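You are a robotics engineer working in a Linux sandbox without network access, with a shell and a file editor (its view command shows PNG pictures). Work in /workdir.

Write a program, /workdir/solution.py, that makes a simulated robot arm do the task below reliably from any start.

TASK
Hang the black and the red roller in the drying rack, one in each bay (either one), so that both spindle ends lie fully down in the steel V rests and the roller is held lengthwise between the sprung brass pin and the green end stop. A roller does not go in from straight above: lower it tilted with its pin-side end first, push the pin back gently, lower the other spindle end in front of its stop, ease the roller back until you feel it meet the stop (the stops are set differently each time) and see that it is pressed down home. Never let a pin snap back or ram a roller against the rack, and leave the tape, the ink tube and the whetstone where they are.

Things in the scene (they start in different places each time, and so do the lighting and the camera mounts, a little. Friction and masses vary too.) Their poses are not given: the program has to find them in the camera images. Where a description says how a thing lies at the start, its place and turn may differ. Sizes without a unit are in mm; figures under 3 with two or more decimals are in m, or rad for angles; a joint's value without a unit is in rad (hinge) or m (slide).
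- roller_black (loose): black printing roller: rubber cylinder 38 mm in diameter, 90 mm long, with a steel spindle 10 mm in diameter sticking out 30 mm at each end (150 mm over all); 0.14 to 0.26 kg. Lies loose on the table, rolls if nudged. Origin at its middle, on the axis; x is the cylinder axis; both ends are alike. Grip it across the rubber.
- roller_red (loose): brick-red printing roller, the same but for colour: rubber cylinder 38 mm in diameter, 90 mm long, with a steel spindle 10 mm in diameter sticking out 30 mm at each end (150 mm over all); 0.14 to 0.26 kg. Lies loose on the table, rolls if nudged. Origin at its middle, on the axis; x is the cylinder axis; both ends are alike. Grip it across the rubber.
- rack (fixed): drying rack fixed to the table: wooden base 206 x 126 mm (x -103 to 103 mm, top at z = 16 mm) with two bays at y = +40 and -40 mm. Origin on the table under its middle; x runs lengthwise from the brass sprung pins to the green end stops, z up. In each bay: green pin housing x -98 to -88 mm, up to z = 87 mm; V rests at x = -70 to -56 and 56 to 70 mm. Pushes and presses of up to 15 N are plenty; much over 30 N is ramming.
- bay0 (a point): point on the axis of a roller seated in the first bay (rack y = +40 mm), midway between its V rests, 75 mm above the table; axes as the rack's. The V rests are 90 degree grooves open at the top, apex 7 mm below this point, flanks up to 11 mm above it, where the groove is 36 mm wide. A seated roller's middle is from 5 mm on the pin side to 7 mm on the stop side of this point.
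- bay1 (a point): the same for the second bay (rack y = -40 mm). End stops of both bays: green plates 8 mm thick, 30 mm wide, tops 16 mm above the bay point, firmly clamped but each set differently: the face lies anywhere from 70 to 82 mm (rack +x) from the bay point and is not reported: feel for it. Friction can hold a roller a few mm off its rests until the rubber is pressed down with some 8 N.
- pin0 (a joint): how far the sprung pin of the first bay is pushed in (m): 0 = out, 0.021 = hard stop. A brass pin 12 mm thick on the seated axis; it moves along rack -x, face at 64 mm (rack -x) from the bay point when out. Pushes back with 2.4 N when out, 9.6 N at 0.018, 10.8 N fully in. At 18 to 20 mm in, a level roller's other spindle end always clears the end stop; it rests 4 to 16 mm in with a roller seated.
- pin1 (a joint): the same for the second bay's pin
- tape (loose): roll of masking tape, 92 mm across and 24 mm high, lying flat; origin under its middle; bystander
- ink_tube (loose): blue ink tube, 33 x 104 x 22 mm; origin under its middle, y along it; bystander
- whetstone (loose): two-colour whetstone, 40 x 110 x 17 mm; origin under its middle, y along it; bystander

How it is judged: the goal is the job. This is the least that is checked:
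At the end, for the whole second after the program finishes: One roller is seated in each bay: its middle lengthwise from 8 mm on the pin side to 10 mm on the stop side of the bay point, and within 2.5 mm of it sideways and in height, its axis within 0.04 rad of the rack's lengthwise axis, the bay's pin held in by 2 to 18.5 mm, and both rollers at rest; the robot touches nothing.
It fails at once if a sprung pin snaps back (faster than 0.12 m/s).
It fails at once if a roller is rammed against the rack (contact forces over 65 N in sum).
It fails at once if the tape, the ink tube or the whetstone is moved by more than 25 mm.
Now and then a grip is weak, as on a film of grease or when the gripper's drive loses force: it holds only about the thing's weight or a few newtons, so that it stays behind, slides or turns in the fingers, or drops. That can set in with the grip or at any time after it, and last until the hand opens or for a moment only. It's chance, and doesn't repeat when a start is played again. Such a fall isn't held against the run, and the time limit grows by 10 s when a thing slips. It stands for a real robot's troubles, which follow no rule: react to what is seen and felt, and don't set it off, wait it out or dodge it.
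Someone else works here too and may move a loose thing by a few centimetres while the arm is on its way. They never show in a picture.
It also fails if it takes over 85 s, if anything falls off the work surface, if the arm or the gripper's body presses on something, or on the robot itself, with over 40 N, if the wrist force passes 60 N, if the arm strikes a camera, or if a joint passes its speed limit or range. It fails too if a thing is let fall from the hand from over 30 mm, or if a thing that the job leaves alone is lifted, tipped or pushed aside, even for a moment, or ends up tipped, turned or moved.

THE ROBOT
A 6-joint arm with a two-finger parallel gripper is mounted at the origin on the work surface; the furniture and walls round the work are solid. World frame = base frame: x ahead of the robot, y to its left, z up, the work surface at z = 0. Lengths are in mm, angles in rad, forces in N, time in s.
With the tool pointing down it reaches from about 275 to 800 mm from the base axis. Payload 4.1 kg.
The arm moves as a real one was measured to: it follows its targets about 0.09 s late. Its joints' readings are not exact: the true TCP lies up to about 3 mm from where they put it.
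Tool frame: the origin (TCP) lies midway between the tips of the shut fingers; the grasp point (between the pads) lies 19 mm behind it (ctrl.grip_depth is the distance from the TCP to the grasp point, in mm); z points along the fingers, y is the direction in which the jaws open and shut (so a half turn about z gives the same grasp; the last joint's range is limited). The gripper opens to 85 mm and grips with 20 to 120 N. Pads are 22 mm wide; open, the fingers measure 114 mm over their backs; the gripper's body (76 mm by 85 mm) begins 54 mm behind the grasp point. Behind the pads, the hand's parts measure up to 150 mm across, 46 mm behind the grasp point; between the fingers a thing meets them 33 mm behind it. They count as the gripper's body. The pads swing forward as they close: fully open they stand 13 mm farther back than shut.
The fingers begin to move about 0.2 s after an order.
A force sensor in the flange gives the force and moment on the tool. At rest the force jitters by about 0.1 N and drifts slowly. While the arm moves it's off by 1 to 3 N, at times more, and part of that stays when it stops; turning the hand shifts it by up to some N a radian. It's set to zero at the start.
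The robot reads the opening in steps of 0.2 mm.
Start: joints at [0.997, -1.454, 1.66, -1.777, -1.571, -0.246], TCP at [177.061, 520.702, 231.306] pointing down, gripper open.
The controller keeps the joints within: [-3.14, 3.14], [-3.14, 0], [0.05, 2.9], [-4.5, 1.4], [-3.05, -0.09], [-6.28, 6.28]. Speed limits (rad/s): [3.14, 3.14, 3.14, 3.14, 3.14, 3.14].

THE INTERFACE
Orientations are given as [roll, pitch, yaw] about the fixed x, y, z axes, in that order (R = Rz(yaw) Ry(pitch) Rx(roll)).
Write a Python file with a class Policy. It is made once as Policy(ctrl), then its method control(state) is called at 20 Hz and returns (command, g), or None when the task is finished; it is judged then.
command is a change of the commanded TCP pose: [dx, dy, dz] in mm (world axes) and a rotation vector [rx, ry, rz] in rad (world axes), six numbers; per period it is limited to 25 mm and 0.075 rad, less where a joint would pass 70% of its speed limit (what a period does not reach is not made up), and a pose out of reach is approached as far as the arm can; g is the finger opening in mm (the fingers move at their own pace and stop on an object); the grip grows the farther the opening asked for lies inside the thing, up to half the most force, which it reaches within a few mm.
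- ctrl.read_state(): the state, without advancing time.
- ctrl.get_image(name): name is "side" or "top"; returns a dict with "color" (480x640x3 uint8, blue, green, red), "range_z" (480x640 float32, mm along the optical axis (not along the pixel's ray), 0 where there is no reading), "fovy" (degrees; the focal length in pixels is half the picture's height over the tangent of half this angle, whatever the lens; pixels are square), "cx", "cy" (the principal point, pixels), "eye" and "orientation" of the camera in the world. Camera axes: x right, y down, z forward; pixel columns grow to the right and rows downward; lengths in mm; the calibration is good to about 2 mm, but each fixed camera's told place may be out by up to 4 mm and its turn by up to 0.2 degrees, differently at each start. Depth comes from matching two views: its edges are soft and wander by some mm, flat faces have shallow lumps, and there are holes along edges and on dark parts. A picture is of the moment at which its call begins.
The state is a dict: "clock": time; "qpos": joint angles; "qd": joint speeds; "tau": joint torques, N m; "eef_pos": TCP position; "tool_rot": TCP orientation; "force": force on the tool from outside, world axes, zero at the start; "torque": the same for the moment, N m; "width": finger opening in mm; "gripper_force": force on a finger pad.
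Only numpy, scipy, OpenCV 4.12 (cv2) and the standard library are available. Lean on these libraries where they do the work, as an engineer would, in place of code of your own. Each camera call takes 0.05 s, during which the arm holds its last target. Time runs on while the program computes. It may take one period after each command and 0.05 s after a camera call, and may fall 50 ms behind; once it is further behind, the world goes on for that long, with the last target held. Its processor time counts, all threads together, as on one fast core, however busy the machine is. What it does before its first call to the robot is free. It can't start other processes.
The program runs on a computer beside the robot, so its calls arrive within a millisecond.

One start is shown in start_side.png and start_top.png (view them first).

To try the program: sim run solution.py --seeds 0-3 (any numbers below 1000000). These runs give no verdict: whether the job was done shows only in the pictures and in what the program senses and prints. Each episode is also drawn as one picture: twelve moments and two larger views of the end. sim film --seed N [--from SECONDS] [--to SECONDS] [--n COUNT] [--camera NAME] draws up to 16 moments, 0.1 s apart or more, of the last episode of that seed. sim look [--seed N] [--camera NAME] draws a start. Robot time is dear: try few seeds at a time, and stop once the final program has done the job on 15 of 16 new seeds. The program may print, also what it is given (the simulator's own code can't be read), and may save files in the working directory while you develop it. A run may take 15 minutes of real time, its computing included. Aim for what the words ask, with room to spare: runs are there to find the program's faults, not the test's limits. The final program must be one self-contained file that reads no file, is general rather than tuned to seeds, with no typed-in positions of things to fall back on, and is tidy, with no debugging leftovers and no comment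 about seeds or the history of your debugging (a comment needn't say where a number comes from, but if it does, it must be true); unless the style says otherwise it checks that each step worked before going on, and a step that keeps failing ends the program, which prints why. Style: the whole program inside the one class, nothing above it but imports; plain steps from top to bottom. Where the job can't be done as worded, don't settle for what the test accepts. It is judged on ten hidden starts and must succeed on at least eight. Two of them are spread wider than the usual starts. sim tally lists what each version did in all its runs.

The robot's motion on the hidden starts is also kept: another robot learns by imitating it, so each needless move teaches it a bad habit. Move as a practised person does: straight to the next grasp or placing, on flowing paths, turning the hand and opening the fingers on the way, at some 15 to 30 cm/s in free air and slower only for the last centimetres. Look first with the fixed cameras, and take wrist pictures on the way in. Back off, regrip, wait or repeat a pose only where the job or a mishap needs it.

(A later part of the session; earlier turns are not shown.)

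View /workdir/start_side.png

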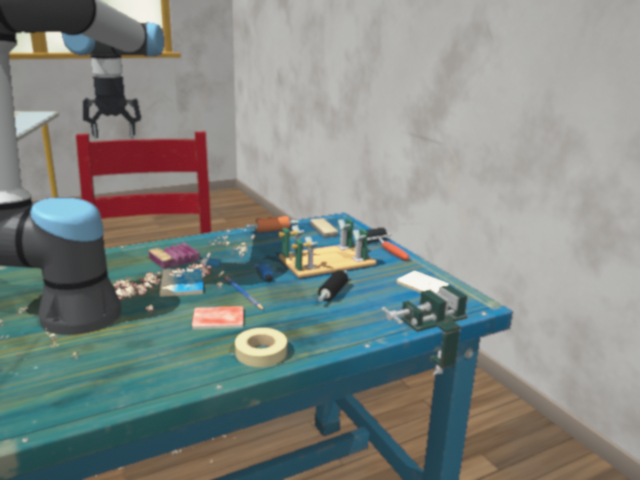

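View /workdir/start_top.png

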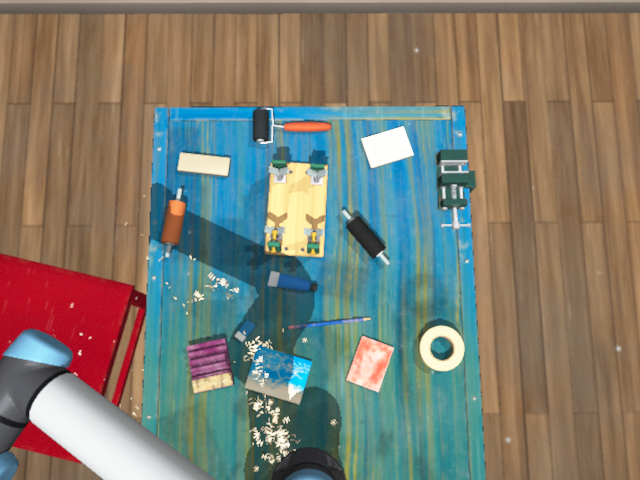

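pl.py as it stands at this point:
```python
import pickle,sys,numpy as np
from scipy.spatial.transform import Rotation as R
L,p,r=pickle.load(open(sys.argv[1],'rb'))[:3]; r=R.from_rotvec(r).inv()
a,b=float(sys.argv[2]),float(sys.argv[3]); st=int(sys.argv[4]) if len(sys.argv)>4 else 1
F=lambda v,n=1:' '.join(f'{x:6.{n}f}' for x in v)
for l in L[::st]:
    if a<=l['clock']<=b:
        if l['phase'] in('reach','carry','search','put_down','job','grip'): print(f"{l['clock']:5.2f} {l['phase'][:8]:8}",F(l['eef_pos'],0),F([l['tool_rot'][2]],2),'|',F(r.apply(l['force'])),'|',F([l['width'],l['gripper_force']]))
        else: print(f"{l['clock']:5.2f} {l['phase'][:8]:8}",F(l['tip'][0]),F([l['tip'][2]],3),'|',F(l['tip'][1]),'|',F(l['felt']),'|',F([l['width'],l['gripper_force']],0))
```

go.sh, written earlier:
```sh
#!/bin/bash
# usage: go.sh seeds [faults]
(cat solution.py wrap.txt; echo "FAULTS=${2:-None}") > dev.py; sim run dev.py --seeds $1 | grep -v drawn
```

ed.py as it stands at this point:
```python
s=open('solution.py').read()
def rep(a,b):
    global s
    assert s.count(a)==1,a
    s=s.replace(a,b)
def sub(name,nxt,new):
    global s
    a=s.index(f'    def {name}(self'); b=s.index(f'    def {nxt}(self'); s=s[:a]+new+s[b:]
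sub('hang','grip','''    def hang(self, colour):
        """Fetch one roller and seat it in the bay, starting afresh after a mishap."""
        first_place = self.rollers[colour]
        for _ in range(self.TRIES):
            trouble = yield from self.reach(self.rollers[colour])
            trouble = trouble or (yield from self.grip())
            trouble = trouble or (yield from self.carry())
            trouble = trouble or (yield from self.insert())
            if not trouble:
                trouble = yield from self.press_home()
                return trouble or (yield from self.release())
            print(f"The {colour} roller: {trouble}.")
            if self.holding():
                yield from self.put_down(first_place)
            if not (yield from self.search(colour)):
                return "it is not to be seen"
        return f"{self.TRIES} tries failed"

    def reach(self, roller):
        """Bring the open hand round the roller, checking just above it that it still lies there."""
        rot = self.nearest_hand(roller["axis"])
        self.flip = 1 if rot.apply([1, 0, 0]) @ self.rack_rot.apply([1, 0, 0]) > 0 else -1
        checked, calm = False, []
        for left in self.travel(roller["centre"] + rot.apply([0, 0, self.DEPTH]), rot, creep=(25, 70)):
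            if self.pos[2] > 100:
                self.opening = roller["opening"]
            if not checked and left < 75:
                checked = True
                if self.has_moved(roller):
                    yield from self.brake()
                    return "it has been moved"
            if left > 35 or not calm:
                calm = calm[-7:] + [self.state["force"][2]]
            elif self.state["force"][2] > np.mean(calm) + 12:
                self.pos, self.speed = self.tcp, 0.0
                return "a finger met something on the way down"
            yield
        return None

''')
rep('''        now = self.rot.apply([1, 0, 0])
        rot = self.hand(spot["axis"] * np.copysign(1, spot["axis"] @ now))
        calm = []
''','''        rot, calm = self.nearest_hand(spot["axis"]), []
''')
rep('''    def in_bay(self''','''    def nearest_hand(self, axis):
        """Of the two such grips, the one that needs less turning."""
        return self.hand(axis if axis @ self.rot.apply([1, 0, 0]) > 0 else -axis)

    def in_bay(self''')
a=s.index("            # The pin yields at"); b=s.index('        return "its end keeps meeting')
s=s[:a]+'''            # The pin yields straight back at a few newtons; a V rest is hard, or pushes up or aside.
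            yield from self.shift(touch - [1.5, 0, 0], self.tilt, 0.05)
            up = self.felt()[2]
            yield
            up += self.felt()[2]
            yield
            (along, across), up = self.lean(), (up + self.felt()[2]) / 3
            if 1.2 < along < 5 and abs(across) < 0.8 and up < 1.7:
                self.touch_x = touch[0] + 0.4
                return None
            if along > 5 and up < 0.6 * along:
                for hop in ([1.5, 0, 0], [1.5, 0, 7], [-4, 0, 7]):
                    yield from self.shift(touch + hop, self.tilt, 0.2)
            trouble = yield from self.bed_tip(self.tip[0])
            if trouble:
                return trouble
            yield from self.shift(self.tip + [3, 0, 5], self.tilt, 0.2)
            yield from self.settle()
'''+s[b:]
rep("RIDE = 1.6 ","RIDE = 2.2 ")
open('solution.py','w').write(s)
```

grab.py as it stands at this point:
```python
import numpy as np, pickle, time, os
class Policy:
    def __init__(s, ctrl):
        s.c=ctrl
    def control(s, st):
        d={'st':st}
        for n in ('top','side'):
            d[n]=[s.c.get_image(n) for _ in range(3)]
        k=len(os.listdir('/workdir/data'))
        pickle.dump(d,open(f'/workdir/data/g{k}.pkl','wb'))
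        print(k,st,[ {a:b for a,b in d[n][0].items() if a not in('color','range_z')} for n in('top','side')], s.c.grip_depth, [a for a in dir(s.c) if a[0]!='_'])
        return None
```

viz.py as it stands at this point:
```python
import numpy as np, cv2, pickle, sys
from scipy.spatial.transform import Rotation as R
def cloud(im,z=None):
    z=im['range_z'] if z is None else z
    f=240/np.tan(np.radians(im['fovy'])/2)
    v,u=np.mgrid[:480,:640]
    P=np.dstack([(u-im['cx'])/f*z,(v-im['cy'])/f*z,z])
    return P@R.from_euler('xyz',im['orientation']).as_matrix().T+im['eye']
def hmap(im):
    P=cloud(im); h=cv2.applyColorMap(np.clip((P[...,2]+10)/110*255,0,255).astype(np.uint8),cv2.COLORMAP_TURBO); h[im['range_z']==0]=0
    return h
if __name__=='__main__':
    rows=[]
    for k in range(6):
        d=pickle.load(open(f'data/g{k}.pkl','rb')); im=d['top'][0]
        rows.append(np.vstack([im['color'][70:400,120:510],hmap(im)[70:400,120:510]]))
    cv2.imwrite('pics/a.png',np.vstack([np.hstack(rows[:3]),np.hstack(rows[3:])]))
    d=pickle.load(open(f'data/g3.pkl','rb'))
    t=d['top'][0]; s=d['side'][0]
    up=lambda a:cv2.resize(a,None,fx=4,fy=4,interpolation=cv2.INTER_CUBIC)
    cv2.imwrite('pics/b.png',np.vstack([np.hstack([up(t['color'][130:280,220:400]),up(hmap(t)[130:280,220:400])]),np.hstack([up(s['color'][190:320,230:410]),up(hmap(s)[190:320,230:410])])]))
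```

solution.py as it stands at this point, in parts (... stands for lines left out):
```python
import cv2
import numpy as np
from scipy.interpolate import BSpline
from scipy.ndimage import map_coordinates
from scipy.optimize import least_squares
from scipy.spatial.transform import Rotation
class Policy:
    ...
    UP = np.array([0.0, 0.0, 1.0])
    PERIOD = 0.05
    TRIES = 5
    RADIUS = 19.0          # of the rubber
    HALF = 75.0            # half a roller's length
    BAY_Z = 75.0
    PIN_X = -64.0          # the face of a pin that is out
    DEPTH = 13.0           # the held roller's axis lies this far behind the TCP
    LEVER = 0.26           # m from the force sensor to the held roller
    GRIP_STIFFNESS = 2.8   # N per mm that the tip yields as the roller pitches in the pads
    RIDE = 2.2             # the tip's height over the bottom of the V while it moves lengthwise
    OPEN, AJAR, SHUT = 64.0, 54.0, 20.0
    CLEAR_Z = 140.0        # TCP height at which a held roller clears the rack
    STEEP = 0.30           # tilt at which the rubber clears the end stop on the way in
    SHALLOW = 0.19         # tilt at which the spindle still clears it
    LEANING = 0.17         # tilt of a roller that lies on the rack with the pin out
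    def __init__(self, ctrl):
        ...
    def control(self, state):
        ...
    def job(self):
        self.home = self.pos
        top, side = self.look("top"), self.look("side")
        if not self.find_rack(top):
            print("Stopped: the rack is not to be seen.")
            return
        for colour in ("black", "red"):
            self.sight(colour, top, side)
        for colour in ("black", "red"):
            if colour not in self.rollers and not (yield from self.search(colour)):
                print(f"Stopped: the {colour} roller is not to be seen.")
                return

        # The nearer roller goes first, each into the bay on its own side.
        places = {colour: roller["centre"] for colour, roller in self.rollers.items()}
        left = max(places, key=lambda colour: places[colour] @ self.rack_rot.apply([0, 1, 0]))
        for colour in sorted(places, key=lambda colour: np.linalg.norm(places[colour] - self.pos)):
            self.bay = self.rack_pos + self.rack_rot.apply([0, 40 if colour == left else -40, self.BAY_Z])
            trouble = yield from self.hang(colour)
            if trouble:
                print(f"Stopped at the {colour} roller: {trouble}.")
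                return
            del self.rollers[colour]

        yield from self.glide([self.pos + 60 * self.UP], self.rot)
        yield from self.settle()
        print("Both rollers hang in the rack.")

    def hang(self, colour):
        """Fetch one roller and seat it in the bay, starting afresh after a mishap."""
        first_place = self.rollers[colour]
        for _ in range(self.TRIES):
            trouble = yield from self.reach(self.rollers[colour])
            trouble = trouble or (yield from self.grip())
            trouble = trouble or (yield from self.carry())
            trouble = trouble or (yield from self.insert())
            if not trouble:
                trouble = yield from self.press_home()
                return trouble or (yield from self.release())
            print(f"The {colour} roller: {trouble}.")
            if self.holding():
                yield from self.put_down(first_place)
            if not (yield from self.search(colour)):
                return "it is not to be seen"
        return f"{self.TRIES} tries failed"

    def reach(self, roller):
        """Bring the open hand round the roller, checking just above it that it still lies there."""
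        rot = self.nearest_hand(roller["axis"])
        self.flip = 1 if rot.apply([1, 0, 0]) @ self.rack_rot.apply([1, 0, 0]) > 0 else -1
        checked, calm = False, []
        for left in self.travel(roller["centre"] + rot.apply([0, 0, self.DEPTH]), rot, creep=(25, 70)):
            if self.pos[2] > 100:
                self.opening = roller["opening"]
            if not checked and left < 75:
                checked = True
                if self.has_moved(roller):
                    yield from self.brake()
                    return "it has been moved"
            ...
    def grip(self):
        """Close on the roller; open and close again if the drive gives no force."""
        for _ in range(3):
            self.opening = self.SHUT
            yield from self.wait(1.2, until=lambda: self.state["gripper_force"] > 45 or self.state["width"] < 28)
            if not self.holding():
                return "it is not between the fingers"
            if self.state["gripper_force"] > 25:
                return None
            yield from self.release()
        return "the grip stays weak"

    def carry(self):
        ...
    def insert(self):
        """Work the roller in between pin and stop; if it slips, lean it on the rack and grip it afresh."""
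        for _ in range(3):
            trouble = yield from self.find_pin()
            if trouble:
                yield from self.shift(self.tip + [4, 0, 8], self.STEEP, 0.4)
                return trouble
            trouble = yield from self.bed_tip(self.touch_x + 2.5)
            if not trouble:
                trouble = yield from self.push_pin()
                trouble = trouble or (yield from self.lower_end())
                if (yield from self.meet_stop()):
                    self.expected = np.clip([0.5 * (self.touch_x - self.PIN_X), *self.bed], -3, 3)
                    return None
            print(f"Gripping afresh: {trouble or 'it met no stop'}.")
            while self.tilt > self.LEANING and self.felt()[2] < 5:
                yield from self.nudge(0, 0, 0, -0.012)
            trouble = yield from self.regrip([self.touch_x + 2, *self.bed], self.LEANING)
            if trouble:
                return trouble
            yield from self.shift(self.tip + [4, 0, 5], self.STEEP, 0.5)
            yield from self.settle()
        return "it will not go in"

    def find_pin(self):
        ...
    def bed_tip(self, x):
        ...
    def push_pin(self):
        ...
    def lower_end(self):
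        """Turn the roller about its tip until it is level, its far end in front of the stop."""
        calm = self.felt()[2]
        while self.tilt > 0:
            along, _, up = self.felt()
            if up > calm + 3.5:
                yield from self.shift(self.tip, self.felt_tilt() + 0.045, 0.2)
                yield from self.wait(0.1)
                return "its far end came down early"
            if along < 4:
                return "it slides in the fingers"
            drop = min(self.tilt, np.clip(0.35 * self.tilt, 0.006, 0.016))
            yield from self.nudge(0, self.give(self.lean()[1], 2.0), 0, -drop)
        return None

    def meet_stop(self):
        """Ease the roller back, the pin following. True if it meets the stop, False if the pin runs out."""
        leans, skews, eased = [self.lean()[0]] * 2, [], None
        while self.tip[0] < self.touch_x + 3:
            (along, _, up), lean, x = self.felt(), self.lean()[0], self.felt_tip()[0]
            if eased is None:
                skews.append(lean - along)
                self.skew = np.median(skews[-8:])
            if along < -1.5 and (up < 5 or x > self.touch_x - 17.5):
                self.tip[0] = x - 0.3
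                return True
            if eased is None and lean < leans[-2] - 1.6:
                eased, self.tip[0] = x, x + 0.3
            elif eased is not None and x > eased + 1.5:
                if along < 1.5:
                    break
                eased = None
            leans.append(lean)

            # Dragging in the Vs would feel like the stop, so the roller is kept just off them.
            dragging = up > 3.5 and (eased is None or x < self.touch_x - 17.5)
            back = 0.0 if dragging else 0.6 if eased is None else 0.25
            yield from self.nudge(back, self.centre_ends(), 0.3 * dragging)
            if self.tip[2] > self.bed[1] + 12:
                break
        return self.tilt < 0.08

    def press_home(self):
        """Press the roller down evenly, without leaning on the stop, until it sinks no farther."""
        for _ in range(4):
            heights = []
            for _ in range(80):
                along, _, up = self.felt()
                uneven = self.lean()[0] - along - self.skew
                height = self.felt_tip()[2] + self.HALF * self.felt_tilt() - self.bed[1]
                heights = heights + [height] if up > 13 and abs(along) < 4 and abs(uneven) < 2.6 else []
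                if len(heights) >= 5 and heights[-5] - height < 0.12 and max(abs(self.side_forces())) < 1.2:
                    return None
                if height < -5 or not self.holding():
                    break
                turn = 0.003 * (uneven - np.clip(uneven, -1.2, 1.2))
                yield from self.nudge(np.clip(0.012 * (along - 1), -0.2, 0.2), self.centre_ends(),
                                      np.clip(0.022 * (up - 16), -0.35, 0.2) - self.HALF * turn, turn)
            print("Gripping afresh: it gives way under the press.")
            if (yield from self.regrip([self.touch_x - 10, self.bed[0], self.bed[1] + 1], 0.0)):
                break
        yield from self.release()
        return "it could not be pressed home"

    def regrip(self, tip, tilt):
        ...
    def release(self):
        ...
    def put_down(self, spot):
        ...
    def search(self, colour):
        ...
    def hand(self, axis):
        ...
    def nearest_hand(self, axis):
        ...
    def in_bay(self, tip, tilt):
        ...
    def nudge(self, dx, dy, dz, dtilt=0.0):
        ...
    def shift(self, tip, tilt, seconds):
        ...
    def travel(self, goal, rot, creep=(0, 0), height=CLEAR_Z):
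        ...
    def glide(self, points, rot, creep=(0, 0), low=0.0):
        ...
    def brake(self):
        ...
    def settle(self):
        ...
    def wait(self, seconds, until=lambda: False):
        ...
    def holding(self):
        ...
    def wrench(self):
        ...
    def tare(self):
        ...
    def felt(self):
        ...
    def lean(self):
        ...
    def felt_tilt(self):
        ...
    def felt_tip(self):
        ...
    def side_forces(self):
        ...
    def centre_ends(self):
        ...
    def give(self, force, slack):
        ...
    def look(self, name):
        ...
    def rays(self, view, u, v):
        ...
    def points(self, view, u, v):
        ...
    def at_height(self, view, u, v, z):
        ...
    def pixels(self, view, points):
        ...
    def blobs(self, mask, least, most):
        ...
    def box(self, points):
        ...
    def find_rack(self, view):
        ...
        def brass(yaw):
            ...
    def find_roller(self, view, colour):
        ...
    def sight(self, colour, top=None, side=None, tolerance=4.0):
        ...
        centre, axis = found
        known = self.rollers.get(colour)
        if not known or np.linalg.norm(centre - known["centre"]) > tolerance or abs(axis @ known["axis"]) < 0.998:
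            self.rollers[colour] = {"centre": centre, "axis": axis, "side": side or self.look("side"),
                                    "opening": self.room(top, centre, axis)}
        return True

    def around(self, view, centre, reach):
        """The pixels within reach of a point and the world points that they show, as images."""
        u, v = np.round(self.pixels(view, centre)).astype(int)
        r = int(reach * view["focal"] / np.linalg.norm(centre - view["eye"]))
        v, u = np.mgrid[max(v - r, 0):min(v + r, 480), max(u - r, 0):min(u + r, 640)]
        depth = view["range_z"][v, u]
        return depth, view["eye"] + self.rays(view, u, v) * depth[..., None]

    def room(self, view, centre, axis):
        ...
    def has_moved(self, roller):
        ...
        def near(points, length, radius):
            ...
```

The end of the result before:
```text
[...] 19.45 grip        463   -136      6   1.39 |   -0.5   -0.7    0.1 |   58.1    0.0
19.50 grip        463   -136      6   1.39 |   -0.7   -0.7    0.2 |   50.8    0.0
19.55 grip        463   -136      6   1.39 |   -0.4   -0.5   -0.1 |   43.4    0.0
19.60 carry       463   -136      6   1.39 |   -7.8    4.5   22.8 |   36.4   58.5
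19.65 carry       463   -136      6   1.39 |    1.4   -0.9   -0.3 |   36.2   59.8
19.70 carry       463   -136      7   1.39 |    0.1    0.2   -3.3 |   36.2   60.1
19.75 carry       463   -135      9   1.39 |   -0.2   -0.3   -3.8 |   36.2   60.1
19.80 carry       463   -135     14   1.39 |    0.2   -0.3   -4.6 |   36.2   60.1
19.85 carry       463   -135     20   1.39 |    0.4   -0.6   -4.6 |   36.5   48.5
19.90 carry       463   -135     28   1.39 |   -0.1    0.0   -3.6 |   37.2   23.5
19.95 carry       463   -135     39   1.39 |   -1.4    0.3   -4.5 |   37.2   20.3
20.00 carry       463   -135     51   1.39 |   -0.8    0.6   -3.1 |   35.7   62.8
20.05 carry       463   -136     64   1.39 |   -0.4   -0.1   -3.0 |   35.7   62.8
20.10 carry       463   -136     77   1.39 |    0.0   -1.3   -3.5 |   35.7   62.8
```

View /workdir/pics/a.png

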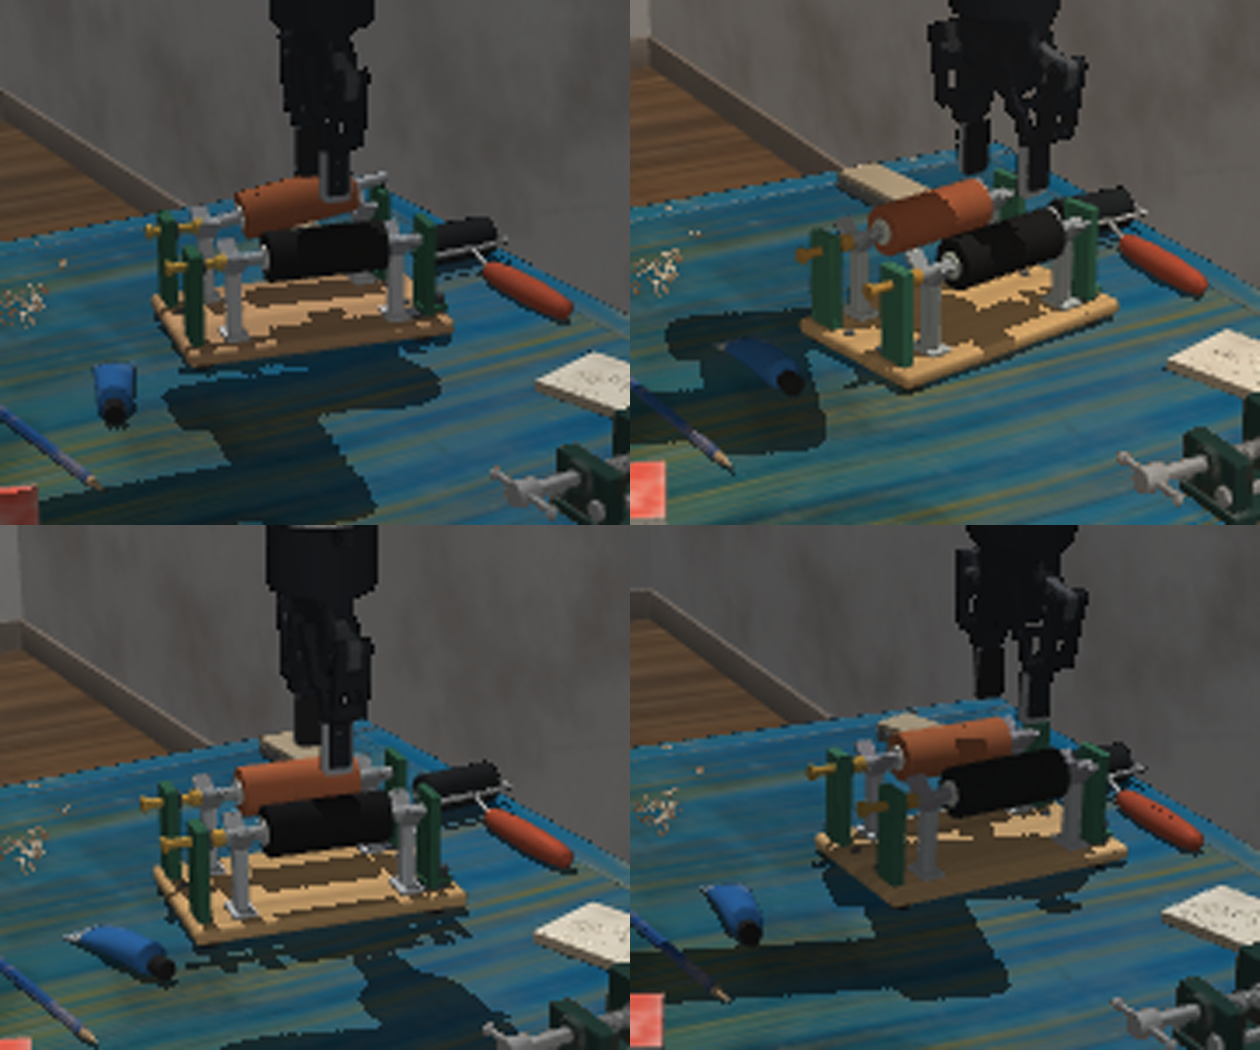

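```bash
cd /workdir; cat > ed.py <<'E'
s=open('solution.py').read()
def rep(a,b):
    global s
    assert s.count(a)==1,a
    s=s.replace(a,b)
def sub(name,nxt,new):
    global s
    a=s.index(f'    def {name}(self'); b=s.index(f'    def {nxt}(self'); s=s[:a]+new+s[b:]
sub('hang','reach','''    def hang(self, colour):
        """Fetch one roller and seat it in the bay, starting afresh after a mishap."""
        first_place = self.rollers[colour]
        for _ in range(self.TRIES):
            self.in_doubt = False
            trouble = yield from self.reach(self.rollers[colour])
            trouble = trouble or (yield from self.grip())
            trouble = trouble or (yield from self.carry())
            trouble = trouble or (yield from self.insert())
            if trouble:
                print(f"The {colour} roller: {trouble}.")
                if self.holding():
                    yield from self.put_down(first_place)
                if not (yield from self.search(colour)):
                    return "it is not to be seen"
                continue

            trouble = yield from self.press_home()
            trouble = (yield from self.release()) or trouble
            # After a slip in the rack, feel alone cannot tell a seated roller from one on top of the stop.
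            if not (self.in_doubt and (yield from self.search(colour)) and self.leans(self.rollers[colour])):
                return trouble
            print(f"The {colour} roller: it lies on top of the stop.")
        return f"{self.TRIES} tries failed"

''')
rep("                if (yield from self.meet_stop()):\n","                if (yield from self.meet_stop()) and not trouble:\n")
rep('''            print(f"Gripping afresh: {trouble or 'it met no stop'}.")
''','''            print(f"Gripping afresh: {trouble or 'it met no stop'}.")
''')
rep('''                yield from self.shift(self.tip, self.felt_tilt() + 0.045, 0.2)
                yield from self.wait(0.1)
                return "its far end came down early"
            if along < 4:
                return "it slides in the fingers"
''','''                # It came down on the stop or, having turned in the fingers, in the V: easing back will tell.
                self.in_doubt |= self.tilt > 0.04
                yield from self.shift(self.tip, self.felt_tilt() + 0.045, 0.2)
                yield from self.wait(0.1)
                return None
            if along < 4:
                self.in_doubt = True
                return "it slides in the fingers" if self.tilt > 0.13 else None
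''')
rep('''        return self.tilt < 0.08
''','''        self.in_doubt = True
        return self.tilt < 0.08
''')
rep('''            print("Gripping afresh: it gives way under the press.")
''','''            print("Gripping afresh: it gives way under the press.")
            self.in_doubt = True
''')
rep('''        yield from self.release()
        return "it could not be pressed home"''','''        return "it could not be pressed home"''')
rep("            del self.rollers[colour]\n","")
rep("    def around(self",'''    def leans(self, roller):
        """Whether the stop-side end of a roller's rubber stands well above its seated height."""
        axis = roller["axis"] * np.sign(roller["axis"] @ self.rack_rot.apply([1, 0, 0]))
        return (roller["centre"] + 45 * axis)[2] > self.BAY_Z + 12

    def around(self''')
open('solution.py','w').write(s)
w=open('wrap.txt').read()
w=w.replace("    def has_moved(s,r):\n        m=super().has_moved(r); return m\n","    def leans(s,r):\n        print('  leans?',s.rack_rot.inv().apply(r['centre']-s.bay).round(1),r['axis'].round(2)); return super().leans(r)\n")
open('wrap.txt','w').write(w)
E
python3 ed.py; cat > tl.py <<'E'
from viz import *
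import solution,glob
class C:
    def __init__(s,t,sd,g): s.d={'top':t,'side':sd}; s.g=g
    def get_image(s,n): v=dict(s.d[n]); v['color']=np.clip(v['color']*np.array(s.g),0,255).astype('u1'); return v
S=[(lambda d:(d['top'][0],d['side'][0]))(pickle.load(open(f'data/g{k}.pkl','rb'))) for k in range(6)]
for f in ['logs/I501_-70.pkl','logs/I557_-29.pkl','logs/I570_-40.pkl']:
    I=pickle.load(open(f,'rb')); S.append((I[0][3],I[1][3]))
for t,sd in S:
    o=[];ref=None
    for g in [(1,1,1),(.5,.5,.5),(.7,.7,.7),(1.25,1.25,1.25),(1.5,1.5,1.5),(.82,1,1.15),(1.18,1,.85)]:
        p=solution.Policy(C(t,sd,g)); v=p.look('top'); ok=p.find_rack(v); r=[p.find_roller(v,c) for c in('black','red')]
        x=[np.r_[p.rack_pos[:2],100*p.rack_rot.as_rotvec()[2]] if ok else None]+[None if a is None else a[0] for a in r]
        ref=ref or x
        o.append('/'.join('FAIL' if a is None else f'{np.linalg.norm(a-b):.1f}' for a,b in zip(x,ref)))
    print(o[1:])
E
python3 tl.py;  ./go.sh 0-3 "{193:dict(ph='push_pin',k=2,g=37.9),190:dict(ph='lower_end',k=1,g=37.95),187:dict(ph='find_pin',k=0,g=38.0),197:dict(ph='meet_stop',k=4,g=37.9),None:dict(ph='x',k=0)}"
```

```text
['0.0/0.5/0.1', '0.0/0.1/0.1', '0.2/0.2/0.7', 'FAIL/0.5/FAIL', '0.1/7.5/0.4', 'FAIL/0.4/0.4']
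['0.0/0.1/0.0', '0.1/0.1/0.0', '0.2/0.5/0.2', 'FAIL/0.6/FAIL', '0.3/0.3/0.1', 'FAIL/FAIL/0.2']
['0.0/0.4/0.0', '0.1/0.3/0.0', '0.3/0.1/0.1', '0.2/0.1/0.1', '5.6/FAIL/0.1', 'FAIL/0.4/0.1']
['0.0/0.2/0.1', '0.0/0.0/0.1', '0.2/0.2/0.1', 'FAIL/0.4/0.3', '0.1/FAIL/0.3', 'FAIL/0.2/0.5']
['0.0/0.2/0.0', '0.0/0.1/0.0', '0.3/0.3/FAIL', 'FAIL/0.3/FAIL', 'FAIL/FAIL/0.4', 'FAIL/0.3/FAIL']
['0.0/0.1/0.0', '0.0/0.0/0.0', '0.2/0.2/0.1', 'FAIL/0.2/FAIL', '0.1/0.4/0.2', 'FAIL/0.2/0.3']
['0.1/0.2/0.0', '0.1/0.1/0.0', '0.6/0.1/FAIL', 'FAIL/0.2/FAIL', '503.6/FAIL/0.2', 'FAIL/0.8/0.0']
['0.0/0.2/0.1', '0.1/0.1/0.0', '0.2/0.1/0.1', '0.3/0.2/FAIL', '0.2/0.7/0.2', 'FAIL/0.4/0.2']
['0.0/1.6/0.0', '0.1/0.5/0.0', '0.1/0.1/0.0', 'FAIL/FAIL/FAIL', 'FAIL/1.2/0.2', 'FAIL/FAIL/0.8']
seed 0: ran (28.65 s)
  peaks (forces smoothed over 0.04 s; joint_speed as a share of its limit): {'wrist_N': 14.49, 'joint_speed': 0.52}
  printed:
      inject {'ph': 'push_pin', 'k': 2, 'g': 37.9, 'on': True, 'done': True, 't': 0} 8.1
    Gripping afresh: it slides in the fingers.
      t=15.1 touch -61.7 bed [2.1 0.3] tip [-74.1   2.    0.5] felt [-2.8 -0.8 14.5 -0.3 -1. ] pin 12.5 yaw 0.0015 side [-0.6 -0.4]
      t=26.4 touch -65.8 bed [ 1.8 -0.5] tip [-71.    1.7   0.2] felt [-2.3 -0.3 14.5  1.1 -0.3] pin 5.2 yaw 0.0029 side [-0.6  0.3]
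    Both rollers hang in the rack.
    log 580_41 yaw -0.21
seed 1: ran (29.05 s)
  peaks (forces smoothed over 0.04 s; joint_speed as a share of its limit): {'wrist_N': 14.39, 'joint_speed': 0.55}
  printed:
      inject {'ph': 'lower_end', 'k': 1, 'g': 37.95, 'on': True, 'done': True, 't': 0} 8.95
    Gripping afresh: it gives way under the press.
      t=13.3 touch -63.9 bed [-2.1  1. ] tip [-80.6  -2.2 -16.5] felt [ 0.5 -0.   3.   1.5 -0.6] pin 16.6 yaw -0.0013 side [-0.  -0.5]
      t=15.2 touch -63.9 bed [-2.1  1. ] tip [-73.9  -2.2   1.1] felt [-1.   0.9 13.3  0.4  0.6] pin 10.0 yaw -0.0023 side [ 0.6 -0. ]
      leans? [ 4.8 -1.   4.9] [-0.98 -0.17 -0.05]
      t=26.8 touch -61.8 bed [-2.6 -0. ] tip [-71.7  -2.7   1.7] felt [-2.5  1.5 14.2  0.7  1.8] pin 9.9 yaw 0.0020 side [0.8 1. ]
    Both rollers hang in the rack.
    log 569_-13 yaw 0.18
seed 2: ran (41.75 s)
  peaks (forces smoothed over 0.04 s; joint_speed as a share of its limit): {'wrist_N': 13.24, 'joint_speed': 0.55}; upsets: ['roller_black was moved 19 mm at 27.6 s']
  printed:
      inject {'ph': 'find_pin', 'k': 0, 'g': 38.0, 'on': True, 'done': True, 't': 0} 5.3
    The red roller: its end found no pin.
    Gripping afresh: its end does not settle in the V.
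      t=26.6 touch -61.5 bed [1.  0.3] tip [-67.2   1.    1.1] felt [-1.9 -1.6 14.1  0.5 -0. ] pin 5.7 yaw -0.0004 side [-0.1  0.1]
    The black roller: it has been moved.
      t=39.5 touch -63.6 bed [ 0.6 -0.5] tip [-74.3   0.6   0.6] felt [-1.8 -0.1 14.4  1.5 -0. ] pin 10.7 yaw -0.0003 side [ 0. -0.]
    Both rollers hang in the rack.
    log 560_-0 yaw -0.18
seed 3: ran (32.25 s)
  peaks (forces smoothed over 0.04 s; joint_speed as a share of its limit): {'wrist_N': 13.96, 'joint_speed': 0.49}; upsets: ['roller_black was moved 25 mm at 4.5 s']
  printed:
      inject {'ph': 'meet_stop', 'k': 4, 'g': 37.9, 'on': True, 'done': True, 't': 0} 9.1
    Gripping afresh: it gives way under the press.
      t=10.9 touch -62.7 bed [ 0.  -0.1] tip [-78.7  -0.2  -5.1] felt [-0.7 -0.6  3.7  2.4 -0.3] pin 16.0 yaw 0.0012 side [-0.4  0.2]
    Gripping afresh: it gives way under the press.
      t=13.1 touch -62.7 bed [ 0.  -0.1] tip [-73.3  -0.2  -4.7] felt [-0.7 -0.3  1.   2.2 -0.4] pin 10.5 yaw 0.0025 side [-0.4  0. ]
      t=14.8 touch -62.7 bed [ 0.  -0.1] tip [-72.8  -0.3   1.2] felt [-2.1  0.8 14.7  1.2  0.4] pin 10.1 yaw 0.0040 side [0.3 0.2]
      leans? [ 3.9 -0.8  0.4] [-1.   -0.03 -0.09]
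    The black roller: it has been moved.
      t=30.0 touch -60.3 bed [-0.7  0.2] tip [-71.7  -0.8   0.9] felt [-1.9  1.  14.8  0.8  1.1] pin 11.3 yaw 0.0047 side [0.5 0.7]
    Both rollers hang in the rack.
    log 592_9 yaw 0.03
4 run
```

```bash
cd /workdir; cat > ends.py <<'E'
import cv2,glob,numpy as np,sys
T=[]
for k in sys.argv[1:]:
    im=cv2.imread(sorted(glob.glob(f'pics/film_*_{k}.png'),key=lambda f:int(f.split('_')[1]))[-1])[810:970,810:1010]
    t=cv2.resize(cv2.convertScaleAbs(im,alpha=1.5),None,fx=2.5,fy=2.5,interpolation=cv2.INTER_CUBIC); cv2.putText(t,k,(5,25),0,.9,(255,255,255),2); T.append(t)
n=2 if len(T)<=4 else 4
while len(T)%n: T.append(0*T[0])
cv2.imwrite('pics/a.png',np.vstack([np.hstack(T[i:i+n]) for i in range(0,len(T),n)]))
E
python3 ends.py 0 1 2 3; python3 pl.py logs/L560_-0.pkl 5.3 19.6 3; python3 pl.py logs/L569_-13.pkl 8.9 9.9
```

View /workdir/pics/a.png

```text
 5.40 find_pin  -54.8    0.0   10.5  0.300 |  -53.4    0.0   14.0 |   -0.1    0.1    0.8    0.1   -0.0 |     36     60
 5.55 find_pin  -56.6    0.0    6.0  0.300 |  -55.2    0.0    9.7 |   -0.3   -0.3    0.4    0.1   -0.0 |     38     60
 5.70 find_pin  -57.7    0.4    6.9  0.300 |  -56.5    0.5    6.0 |    2.4    4.6    4.4    3.1    5.0 |     38     60
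 5.85 bed_tip   -57.7    0.5    6.1  0.300 |  -57.6    0.5    6.9 |    0.5    0.2    2.0    0.8    0.7 |     38     60
 6.00 bed_tip   -57.7    0.8    5.1  0.300 |  -57.6    0.7    6.1 |    1.2    1.8    2.4    1.7    1.8 |     38     60
 6.15 bed_tip   -57.7    1.1    4.3  0.300 |  -57.7    1.0    5.1 |    0.0    1.2    2.4    0.6    0.8 |     38     60
 6.30 bed_tip   -57.7    1.2    3.0  0.300 |  -57.7    1.1    4.1 |    0.9    0.2    1.9    0.5    0.5 |     38     60
 6.45 bed_tip   -57.7    1.3    2.0  0.300 |  -57.7    1.3    3.0 |    0.1    0.2    2.6    0.6    0.5 |     38     60
 6.60 bed_tip   -57.7    1.3    1.0  0.300 |  -57.6    1.3    1.9 |   -0.5   -0.5    2.4    0.7    0.1 |     38     60
 6.75 bed_tip   -57.7    1.3    0.0  0.300 |  -57.6    1.3    0.9 |    0.2    0.2    2.7    0.7    0.1 |     38     60
 6.90 bed_tip   -57.7    1.3   -0.8  0.300 |  -57.6    1.3    0.0 |    0.1    0.1    2.9    0.7    0.2 |     38     60
 7.05 find_pin  -55.5    1.3    3.0  0.300 |  -57.4    1.3   -0.0 |   -0.3   -0.1   -0.1   -0.3    0.1 |     38     60
 7.20 settle    -54.7    1.3    4.2  0.300 |  -55.3    1.3    3.4 |   -0.8   -0.1    1.3    0.1    0.0 |     38     60
 7.35 find_pin  -57.7    1.3    4.2  0.300 |  -55.3    1.3    4.3 |   -0.5    0.5    1.2    0.8   -0.0 |     38     60
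 7.50 find_pin  -60.7    1.3    4.2  0.300 |  -58.1    1.3    4.3 |   -0.2    0.2    1.1    0.6    0.0 |     38     60
 7.65 find_pin  -63.7    1.3    4.2  0.300 |  -61.1    1.3    4.3 |   -0.2   -0.4    1.1    0.4   -0.0 |     38     60
 7.80 find_pin  -66.7    1.3    4.2  0.300 |  -64.1    1.3    4.3 |   -0.1    0.1    0.9    0.4    0.0 |     38     60
 7.95 find_pin  -69.7    1.3    4.2  0.300 |  -67.1    1.3    4.3 |    0.1   -0.4    1.4    0.5    0.0 |     38     60
 8.10 find_pin  -72.7    1.3    4.2  0.300 |  -70.1    1.3    4.2 |    0.6   -0.1    2.2    0.4   -0.1 |     38     60
 8.25 find_pin  -75.7    1.3    4.2  0.300 |  -73.1    1.3    4.3 |   -0.1    0.2    1.4    0.4    0.0 |     38     60
 8.40 job         567     40     89  -0.18 |   -1.1   -1.1   -0.1 |   38.1   60.0
 8.55 job         566     40     90  -0.18 |   -1.2   -1.5   -0.7 |   38.1   60.0
 8.70 job         568     40     93  -0.18 |   -1.5   -1.6   -0.5 |   38.1   60.0
 8.85 put_down    569     40     96  -0.18 |   -1.2   -1.4   -0.3 |   38.1   60.0
 9.00 put_down    569     40    105  -0.18 |   -2.0   -1.3   -1.3 |   38.1   60.0
 9.15 put_down    570     40    128  -0.17 |   -0.7   -2.2   -0.5 |   38.1   60.0
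 9.30 put_down    568     43    148  -0.14 |   -0.3   -2.6   -0.1 |   38.1   60.0
 9.45 put_down    553     62    162  -0.09 |   -0.5   -2.3    0.7 |   38.1   60.0
 9.60 put_down    530     95    168   0.01 |   -0.4   -2.6   -0.6 |   38.1   60.0
 9.75 put_down    505    129    170   0.12 |   -0.5   -2.0    0.3 |   38.1   60.0
 9.90 put_down    480    162    169   0.24 |   -0.4   -2.0   -0.1 |   38.1   60.0
10.05 put_down    456    195    164   0.33 |   -0.6   -0.6    1.2 |   38.1   60.0
10.20 put_down    440    216    152   0.39 |   -1.5   -0.8    0.7 |   38.1   60.0
10.35 put_down    436    222    134   0.42 |   -1.0   -1.1    0.8 |   38.1   60.0
10.50 put_down    436    222    102   0.43 |   -0.9   -1.0    0.2 |   38.1   60.0
10.65 put_down    436    222     70   0.43 |    0.1   -0.4   -0.9 |   38.1   60.0
10.80 put_down    435    222     53   0.43 |   -0.7   -1.4    0.2 |   38.1   60.0
10.95 put_down    436    222     45   0.43 |   -0.1   -1.6   -0.0 |   38.1   60.0
11.10 put_down    436    222     38   0.43 |   -0.7   -1.0    0.5 |   38.1   60.0
11.25 put_down    436    222     31   0.43 |   -1.3   -1.1    0.3 |   38.1   60.0
11.40 put_down    436    222     24   0.43 |   -0.7   -1.3    0.5 |   38.1   60.0
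11.55 put_down    436    222     18   0.43 |   -0.7   -1.2    0.4 |   38.1   60.0
11.70 put_down    436    222     11   0.43 |   -0.4   -1.5    0.1 |   38.1   60.0
11.85 settle    -73.7    1.3   12.2  0.300 | -224.4  112.9  -55.0 |    1.8    0.1    1.7    2.3   -0.0 |     38     60
12.00 release   -73.7    1.3   12.2  0.300 | -224.4  112.9  -56.0 |    1.6    0.2    2.0    2.3   -0.0 |     38      0
12.15 release   -73.7    1.3   12.2  0.300 | -224.4  112.9  -56.0 |    1.4    0.2    2.4    2.2    0.1 |     44      0
12.30 search      435    222      7   0.43 |   -0.0   -1.0   -0.3 |   54.1    0.0
12.45 search      435    222     20   0.43 |   -0.4   -0.9   -1.1 |   54.1    0.0
12.60 search      436    222     51   0.43 |   -1.0   -1.9   -1.1 |   54.1    0.0
12.75 search      436    222     86   0.43 |   -0.1   -0.5    0.6 |   54.1    0.0
12.90 search      436    222    109   0.43 |   -0.3   -0.2   -0.2 |   54.1    0.0
13.05 search      427    212    125   0.43 |    0.7    0.9    0.2 |   54.1    0.0
13.20 search      406    186    139   0.43 |   -0.3   -0.7   -0.5 |   54.1    0.0
13.35 search      381    154    150   0.43 |   -0.2   -0.9   -1.1 |   54.1    0.0
13.50 search      355    123    159   0.43 |   -0.4   -1.3    0.2 |   54.1    0.0
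13.65 search      333     95    165   0.43 |   -0.1   -1.4    0.4 |   54.1    0.0
13.80 search      319     78    169   0.43 |   -0.7   -2.0   -0.0 |   54.1    0.0
14.05 reach       312     70    170   0.43 |   -0.3   -0.7   -0.3 |   54.1    0.0
14.25 reach       319     70    169   0.43 |   -1.3   -1.3   -0.0 |   54.1    0.0
14.40 reach       345     66    166   0.41 |   -1.2   -1.7   -0.2 |   63.8    0.0
14.55 reach       384     61    161   0.32 |   -1.8   -0.9   -0.5 |   63.9    0.0
14.70 reach       425     56    154   0.19 |   -0.6   -1.4    0.6 |   63.9    0.0
14.85 reach       465     51    145   0.05 |   -1.2   -0.7   -0.5 |   63.9    0.0
15.00 reach       505     46    134  -0.07 |   -2.5   -1.4    0.3 |   63.9    0.0
15.20 reach       547     41    118  -0.15 |   -0.0    0.1   -0.6 |   63.9    0.0
15.35 reach       571     37    100  -0.17 |   -1.0   -0.9   -0.1 |   63.9    0.0
15.50 reach       579     36     90  -0.17 |   -2.1   -0.6    0.6 |   63.9    0.0
15.65 reach       584     36     81  -0.17 |   -1.4   -0.9    0.1 |   63.9    0.0
15.80 grip        585     36     72  -0.17 |   -1.8   -0.6   -0.4 |   63.9    0.0
15.95 grip        585     36     71  -0.17 |   -1.9   -0.7    0.2 |   63.9    0.0
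16.10 grip        585     36     71  -0.17 |   -2.0   -0.6    0.4 |   43.4    0.0
16.25 carry       585     36     73  -0.17 |   -1.1    0.6   -2.1 |   36.4   59.9
16.40 carry       585     36     85  -0.17 |   -0.6   -1.4   -3.4 |   36.4   60.0
16.55 carry       586     36    113  -0.17 |   -0.6   -1.6   -0.7 |   36.4   60.0
16.70 carry       586     36    133  -0.17 |   -2.1   -1.4   -0.7 |   36.4   60.0
16.85 carry       588     35    139  -0.18 |   -1.5   -1.7   -0.5 |   36.4   60.0
17.00 carry       590     35    126  -0.18 |   -1.0   -1.6   -2.0 |   36.4   60.0
17.15 carry       589     35    108  -0.18 |   -2.5   -1.2   -2.8 |   36.4   60.0
17.30 settle    -53.0    0.0   15.0  0.300 |  -53.2   -0.0   15.8 |    0.0    0.0   -0.8   -0.2   -0.0 |     36     60
17.45 tare      -53.0    0.0   15.0  0.300 |  -53.1   -0.0   14.8 |   -0.1    0.2   -0.1    0.0   -0.0 |     36     60
17.60 find_pin  -54.8    0.0   10.5  0.300 |  -53.4    0.0   14.0 |    0.7   -0.3    0.8    0.1   -0.0 |     36     60
17.75 find_pin  -56.6    0.0    6.0  0.300 |  -55.1   -0.0    9.7 |    0.0    0.0   -0.5    0.0    0.0 |     36     60
17.90 find_pin  -58.8    0.0    4.0  0.300 |  -57.0    0.0    5.3 |   -0.2   -0.2   -0.2   -0.1   -0.0 |     36     60
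18.05 find_pin  -61.8    0.0    4.0  0.300 |  -59.4   -0.0    3.8 |    0.7   -0.2    0.4    0.0   -0.0 |     36     60
18.20 find_pin  -64.8    0.0    4.0  0.300 |  -62.3    0.0    3.9 |    0.5    0.1    0.8   -0.0   -0.0 |     36     60
18.35 find_pin  -64.8    0.0    3.9  0.300 |  -64.4    0.0    4.0 |    3.5    0.3    0.7    3.0    0.0 |     36     60
18.50 bed_tip   -60.9    0.0    2.2  0.300 |  -63.8   -0.0    3.6 |    2.2    1.0    1.2    2.3   -0.1 |     36     60
18.65 bed_tip   -60.4    0.0    0.3  0.300 |  -60.9    0.0    1.8 |    0.5    0.0    0.1    0.2   -0.0 |     36     60
18.80 bed_tip   -60.4    0.0   -1.7  0.300 |  -60.5    0.0   -0.1 |    0.2    0.3    0.3    0.0   -0.0 |     36     60
18.95 bed_tip   -60.4    0.0   -3.6  0.300 |  -60.5    0.0   -2.1 |    0.0    0.7    0.1    0.0    0.0 |     36     60
19.10 bed_tip   -60.4    0.0   -5.5  0.300 |  -60.5    0.0   -4.0 |   -0.2    0.5    1.0    0.2    0.3 |     36     60
19.25 bed_tip   -60.4    0.1   -6.1  0.300 |  -60.2    0.1   -5.5 |    0.7    0.7    4.2    1.0    0.4 |     36     60
19.40 release   -60.4    0.1   -6.1  0.288 |  -60.2    0.1   -5.9 |    0.8    0.5    4.6    0.6    0.7 |     36     60
19.55 release   -60.4    0.1   -6.1  0.288 |  -60.2    0.2   -5.9 |    0.4    0.7    4.5    0.5    0.6 |     36     60
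 8.90 lower_en  -84.5   -2.1    3.2  0.174 |  -83.2   -2.2    3.4 |   10.3   -1.5   -2.9   11.3   -1.9 |     36     61
 8.95 lower_en  -84.5   -2.1    3.2  0.158 |  -83.6   -2.1    3.4 |    9.7   -1.3   -3.1   11.3   -1.8 |     36     61
 9.00 lower_en  -84.5   -2.1    3.2  0.142 |  -83.9   -2.2    3.3 |   10.2   -1.1   -3.4   11.5   -1.4 |     36     60
 9.05 lower_en  -84.5   -2.1    3.2  0.126 |  -83.9   -2.2    3.4 |   10.9   -0.9   -3.7   11.5   -1.1 |     36     60
 9.10 lower_en  -84.5   -2.1    3.2  0.110 |  -83.9   -2.2    3.4 |   10.2   -1.4   -3.7   11.6   -1.0 |     36     60
 9.15 lower_en  -84.5   -2.1    3.2  0.094 |  -83.8   -2.2    3.3 |   10.7   -1.3   -2.9   11.7   -1.0 |     36     60
 9.20 lower_en  -84.5   -2.1    3.2  0.112 |  -83.9   -2.2    3.4 |    4.2    0.1    1.6    4.6   -0.2 |     38     60
 9.25 lower_en  -84.5   -2.1    3.2  0.130 |  -84.1   -2.2    3.4 |    2.2   -0.0    1.4    2.0   -0.7 |     38     60
 9.30 lower_en  -84.5   -2.1    3.2  0.148 |  -84.1   -2.3    3.2 |    1.9   -0.1    0.4    2.0   -1.1 |     38     60
 9.35 lower_en  -84.5   -2.1    3.2  0.166 |  -84.2   -2.3    3.1 |    1.2   -1.3    0.2    2.0   -1.6 |     38     60
 9.40 lower_en  -84.5   -2.1    3.2  0.166 |  -84.3   -2.2    3.1 |    0.6   -0.9   -0.9    1.6   -1.4 |     38     60
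 9.45 lower_en  -84.5   -2.1    3.2  0.166 |  -84.5   -2.2    3.1 |    0.3   -1.6    0.2    1.3   -1.6 |     38     60
 9.50 meet_sto  -83.9   -2.1    3.2  0.166 |  -84.7   -2.2    3.1 |    0.8   -1.5   -0.3    1.2   -1.4 |     38     60
 9.55 meet_sto  -83.3   -2.1    3.2  0.166 |  -84.6   -2.2    3.2 |    0.3   -1.0   -0.1    0.6   -1.3 |     38     60
 9.60 meet_sto  -82.7   -2.1    3.2  0.166 |  -84.3   -2.2    3.2 |   -0.3   -0.8    0.6    0.0   -1.1 |     38     60
 9.65 meet_sto  -82.1   -2.1    3.2  0.166 |  -83.7   -2.1    3.2 |   -0.3   -0.6    1.0    0.1   -0.6 |     38     60
 9.70 meet_sto  -81.5   -2.1    3.2  0.166 |  -83.1   -2.1    3.1 |   -0.3   -0.1    1.3    0.1   -0.4 |     38     60
 9.75 meet_sto  -80.9   -2.1    3.2  0.166 |  -82.5   -2.1    3.2 |   -0.7   -0.1    1.7    0.1   -0.5 |     38     60
 9.80 meet_sto  -80.3   -2.1    3.2  0.166 |  -81.9   -2.2    3.2 |   -1.4   -0.5    1.6    0.1   -0.6 |     38     60
 9.85 meet_sto  -79.7   -2.1    3.2  0.166 |  -81.3   -2.2    3.2 |   -1.4   -0.4    1.3    0.1   -0.6 |     38     60
 9.90 meet_sto  -79.1   -2.1    3.2  0.166 |  -80.7   -2.2    3.1 |   -1.5   -0.3    0.9    0.1   -0.6 |     38     60
```

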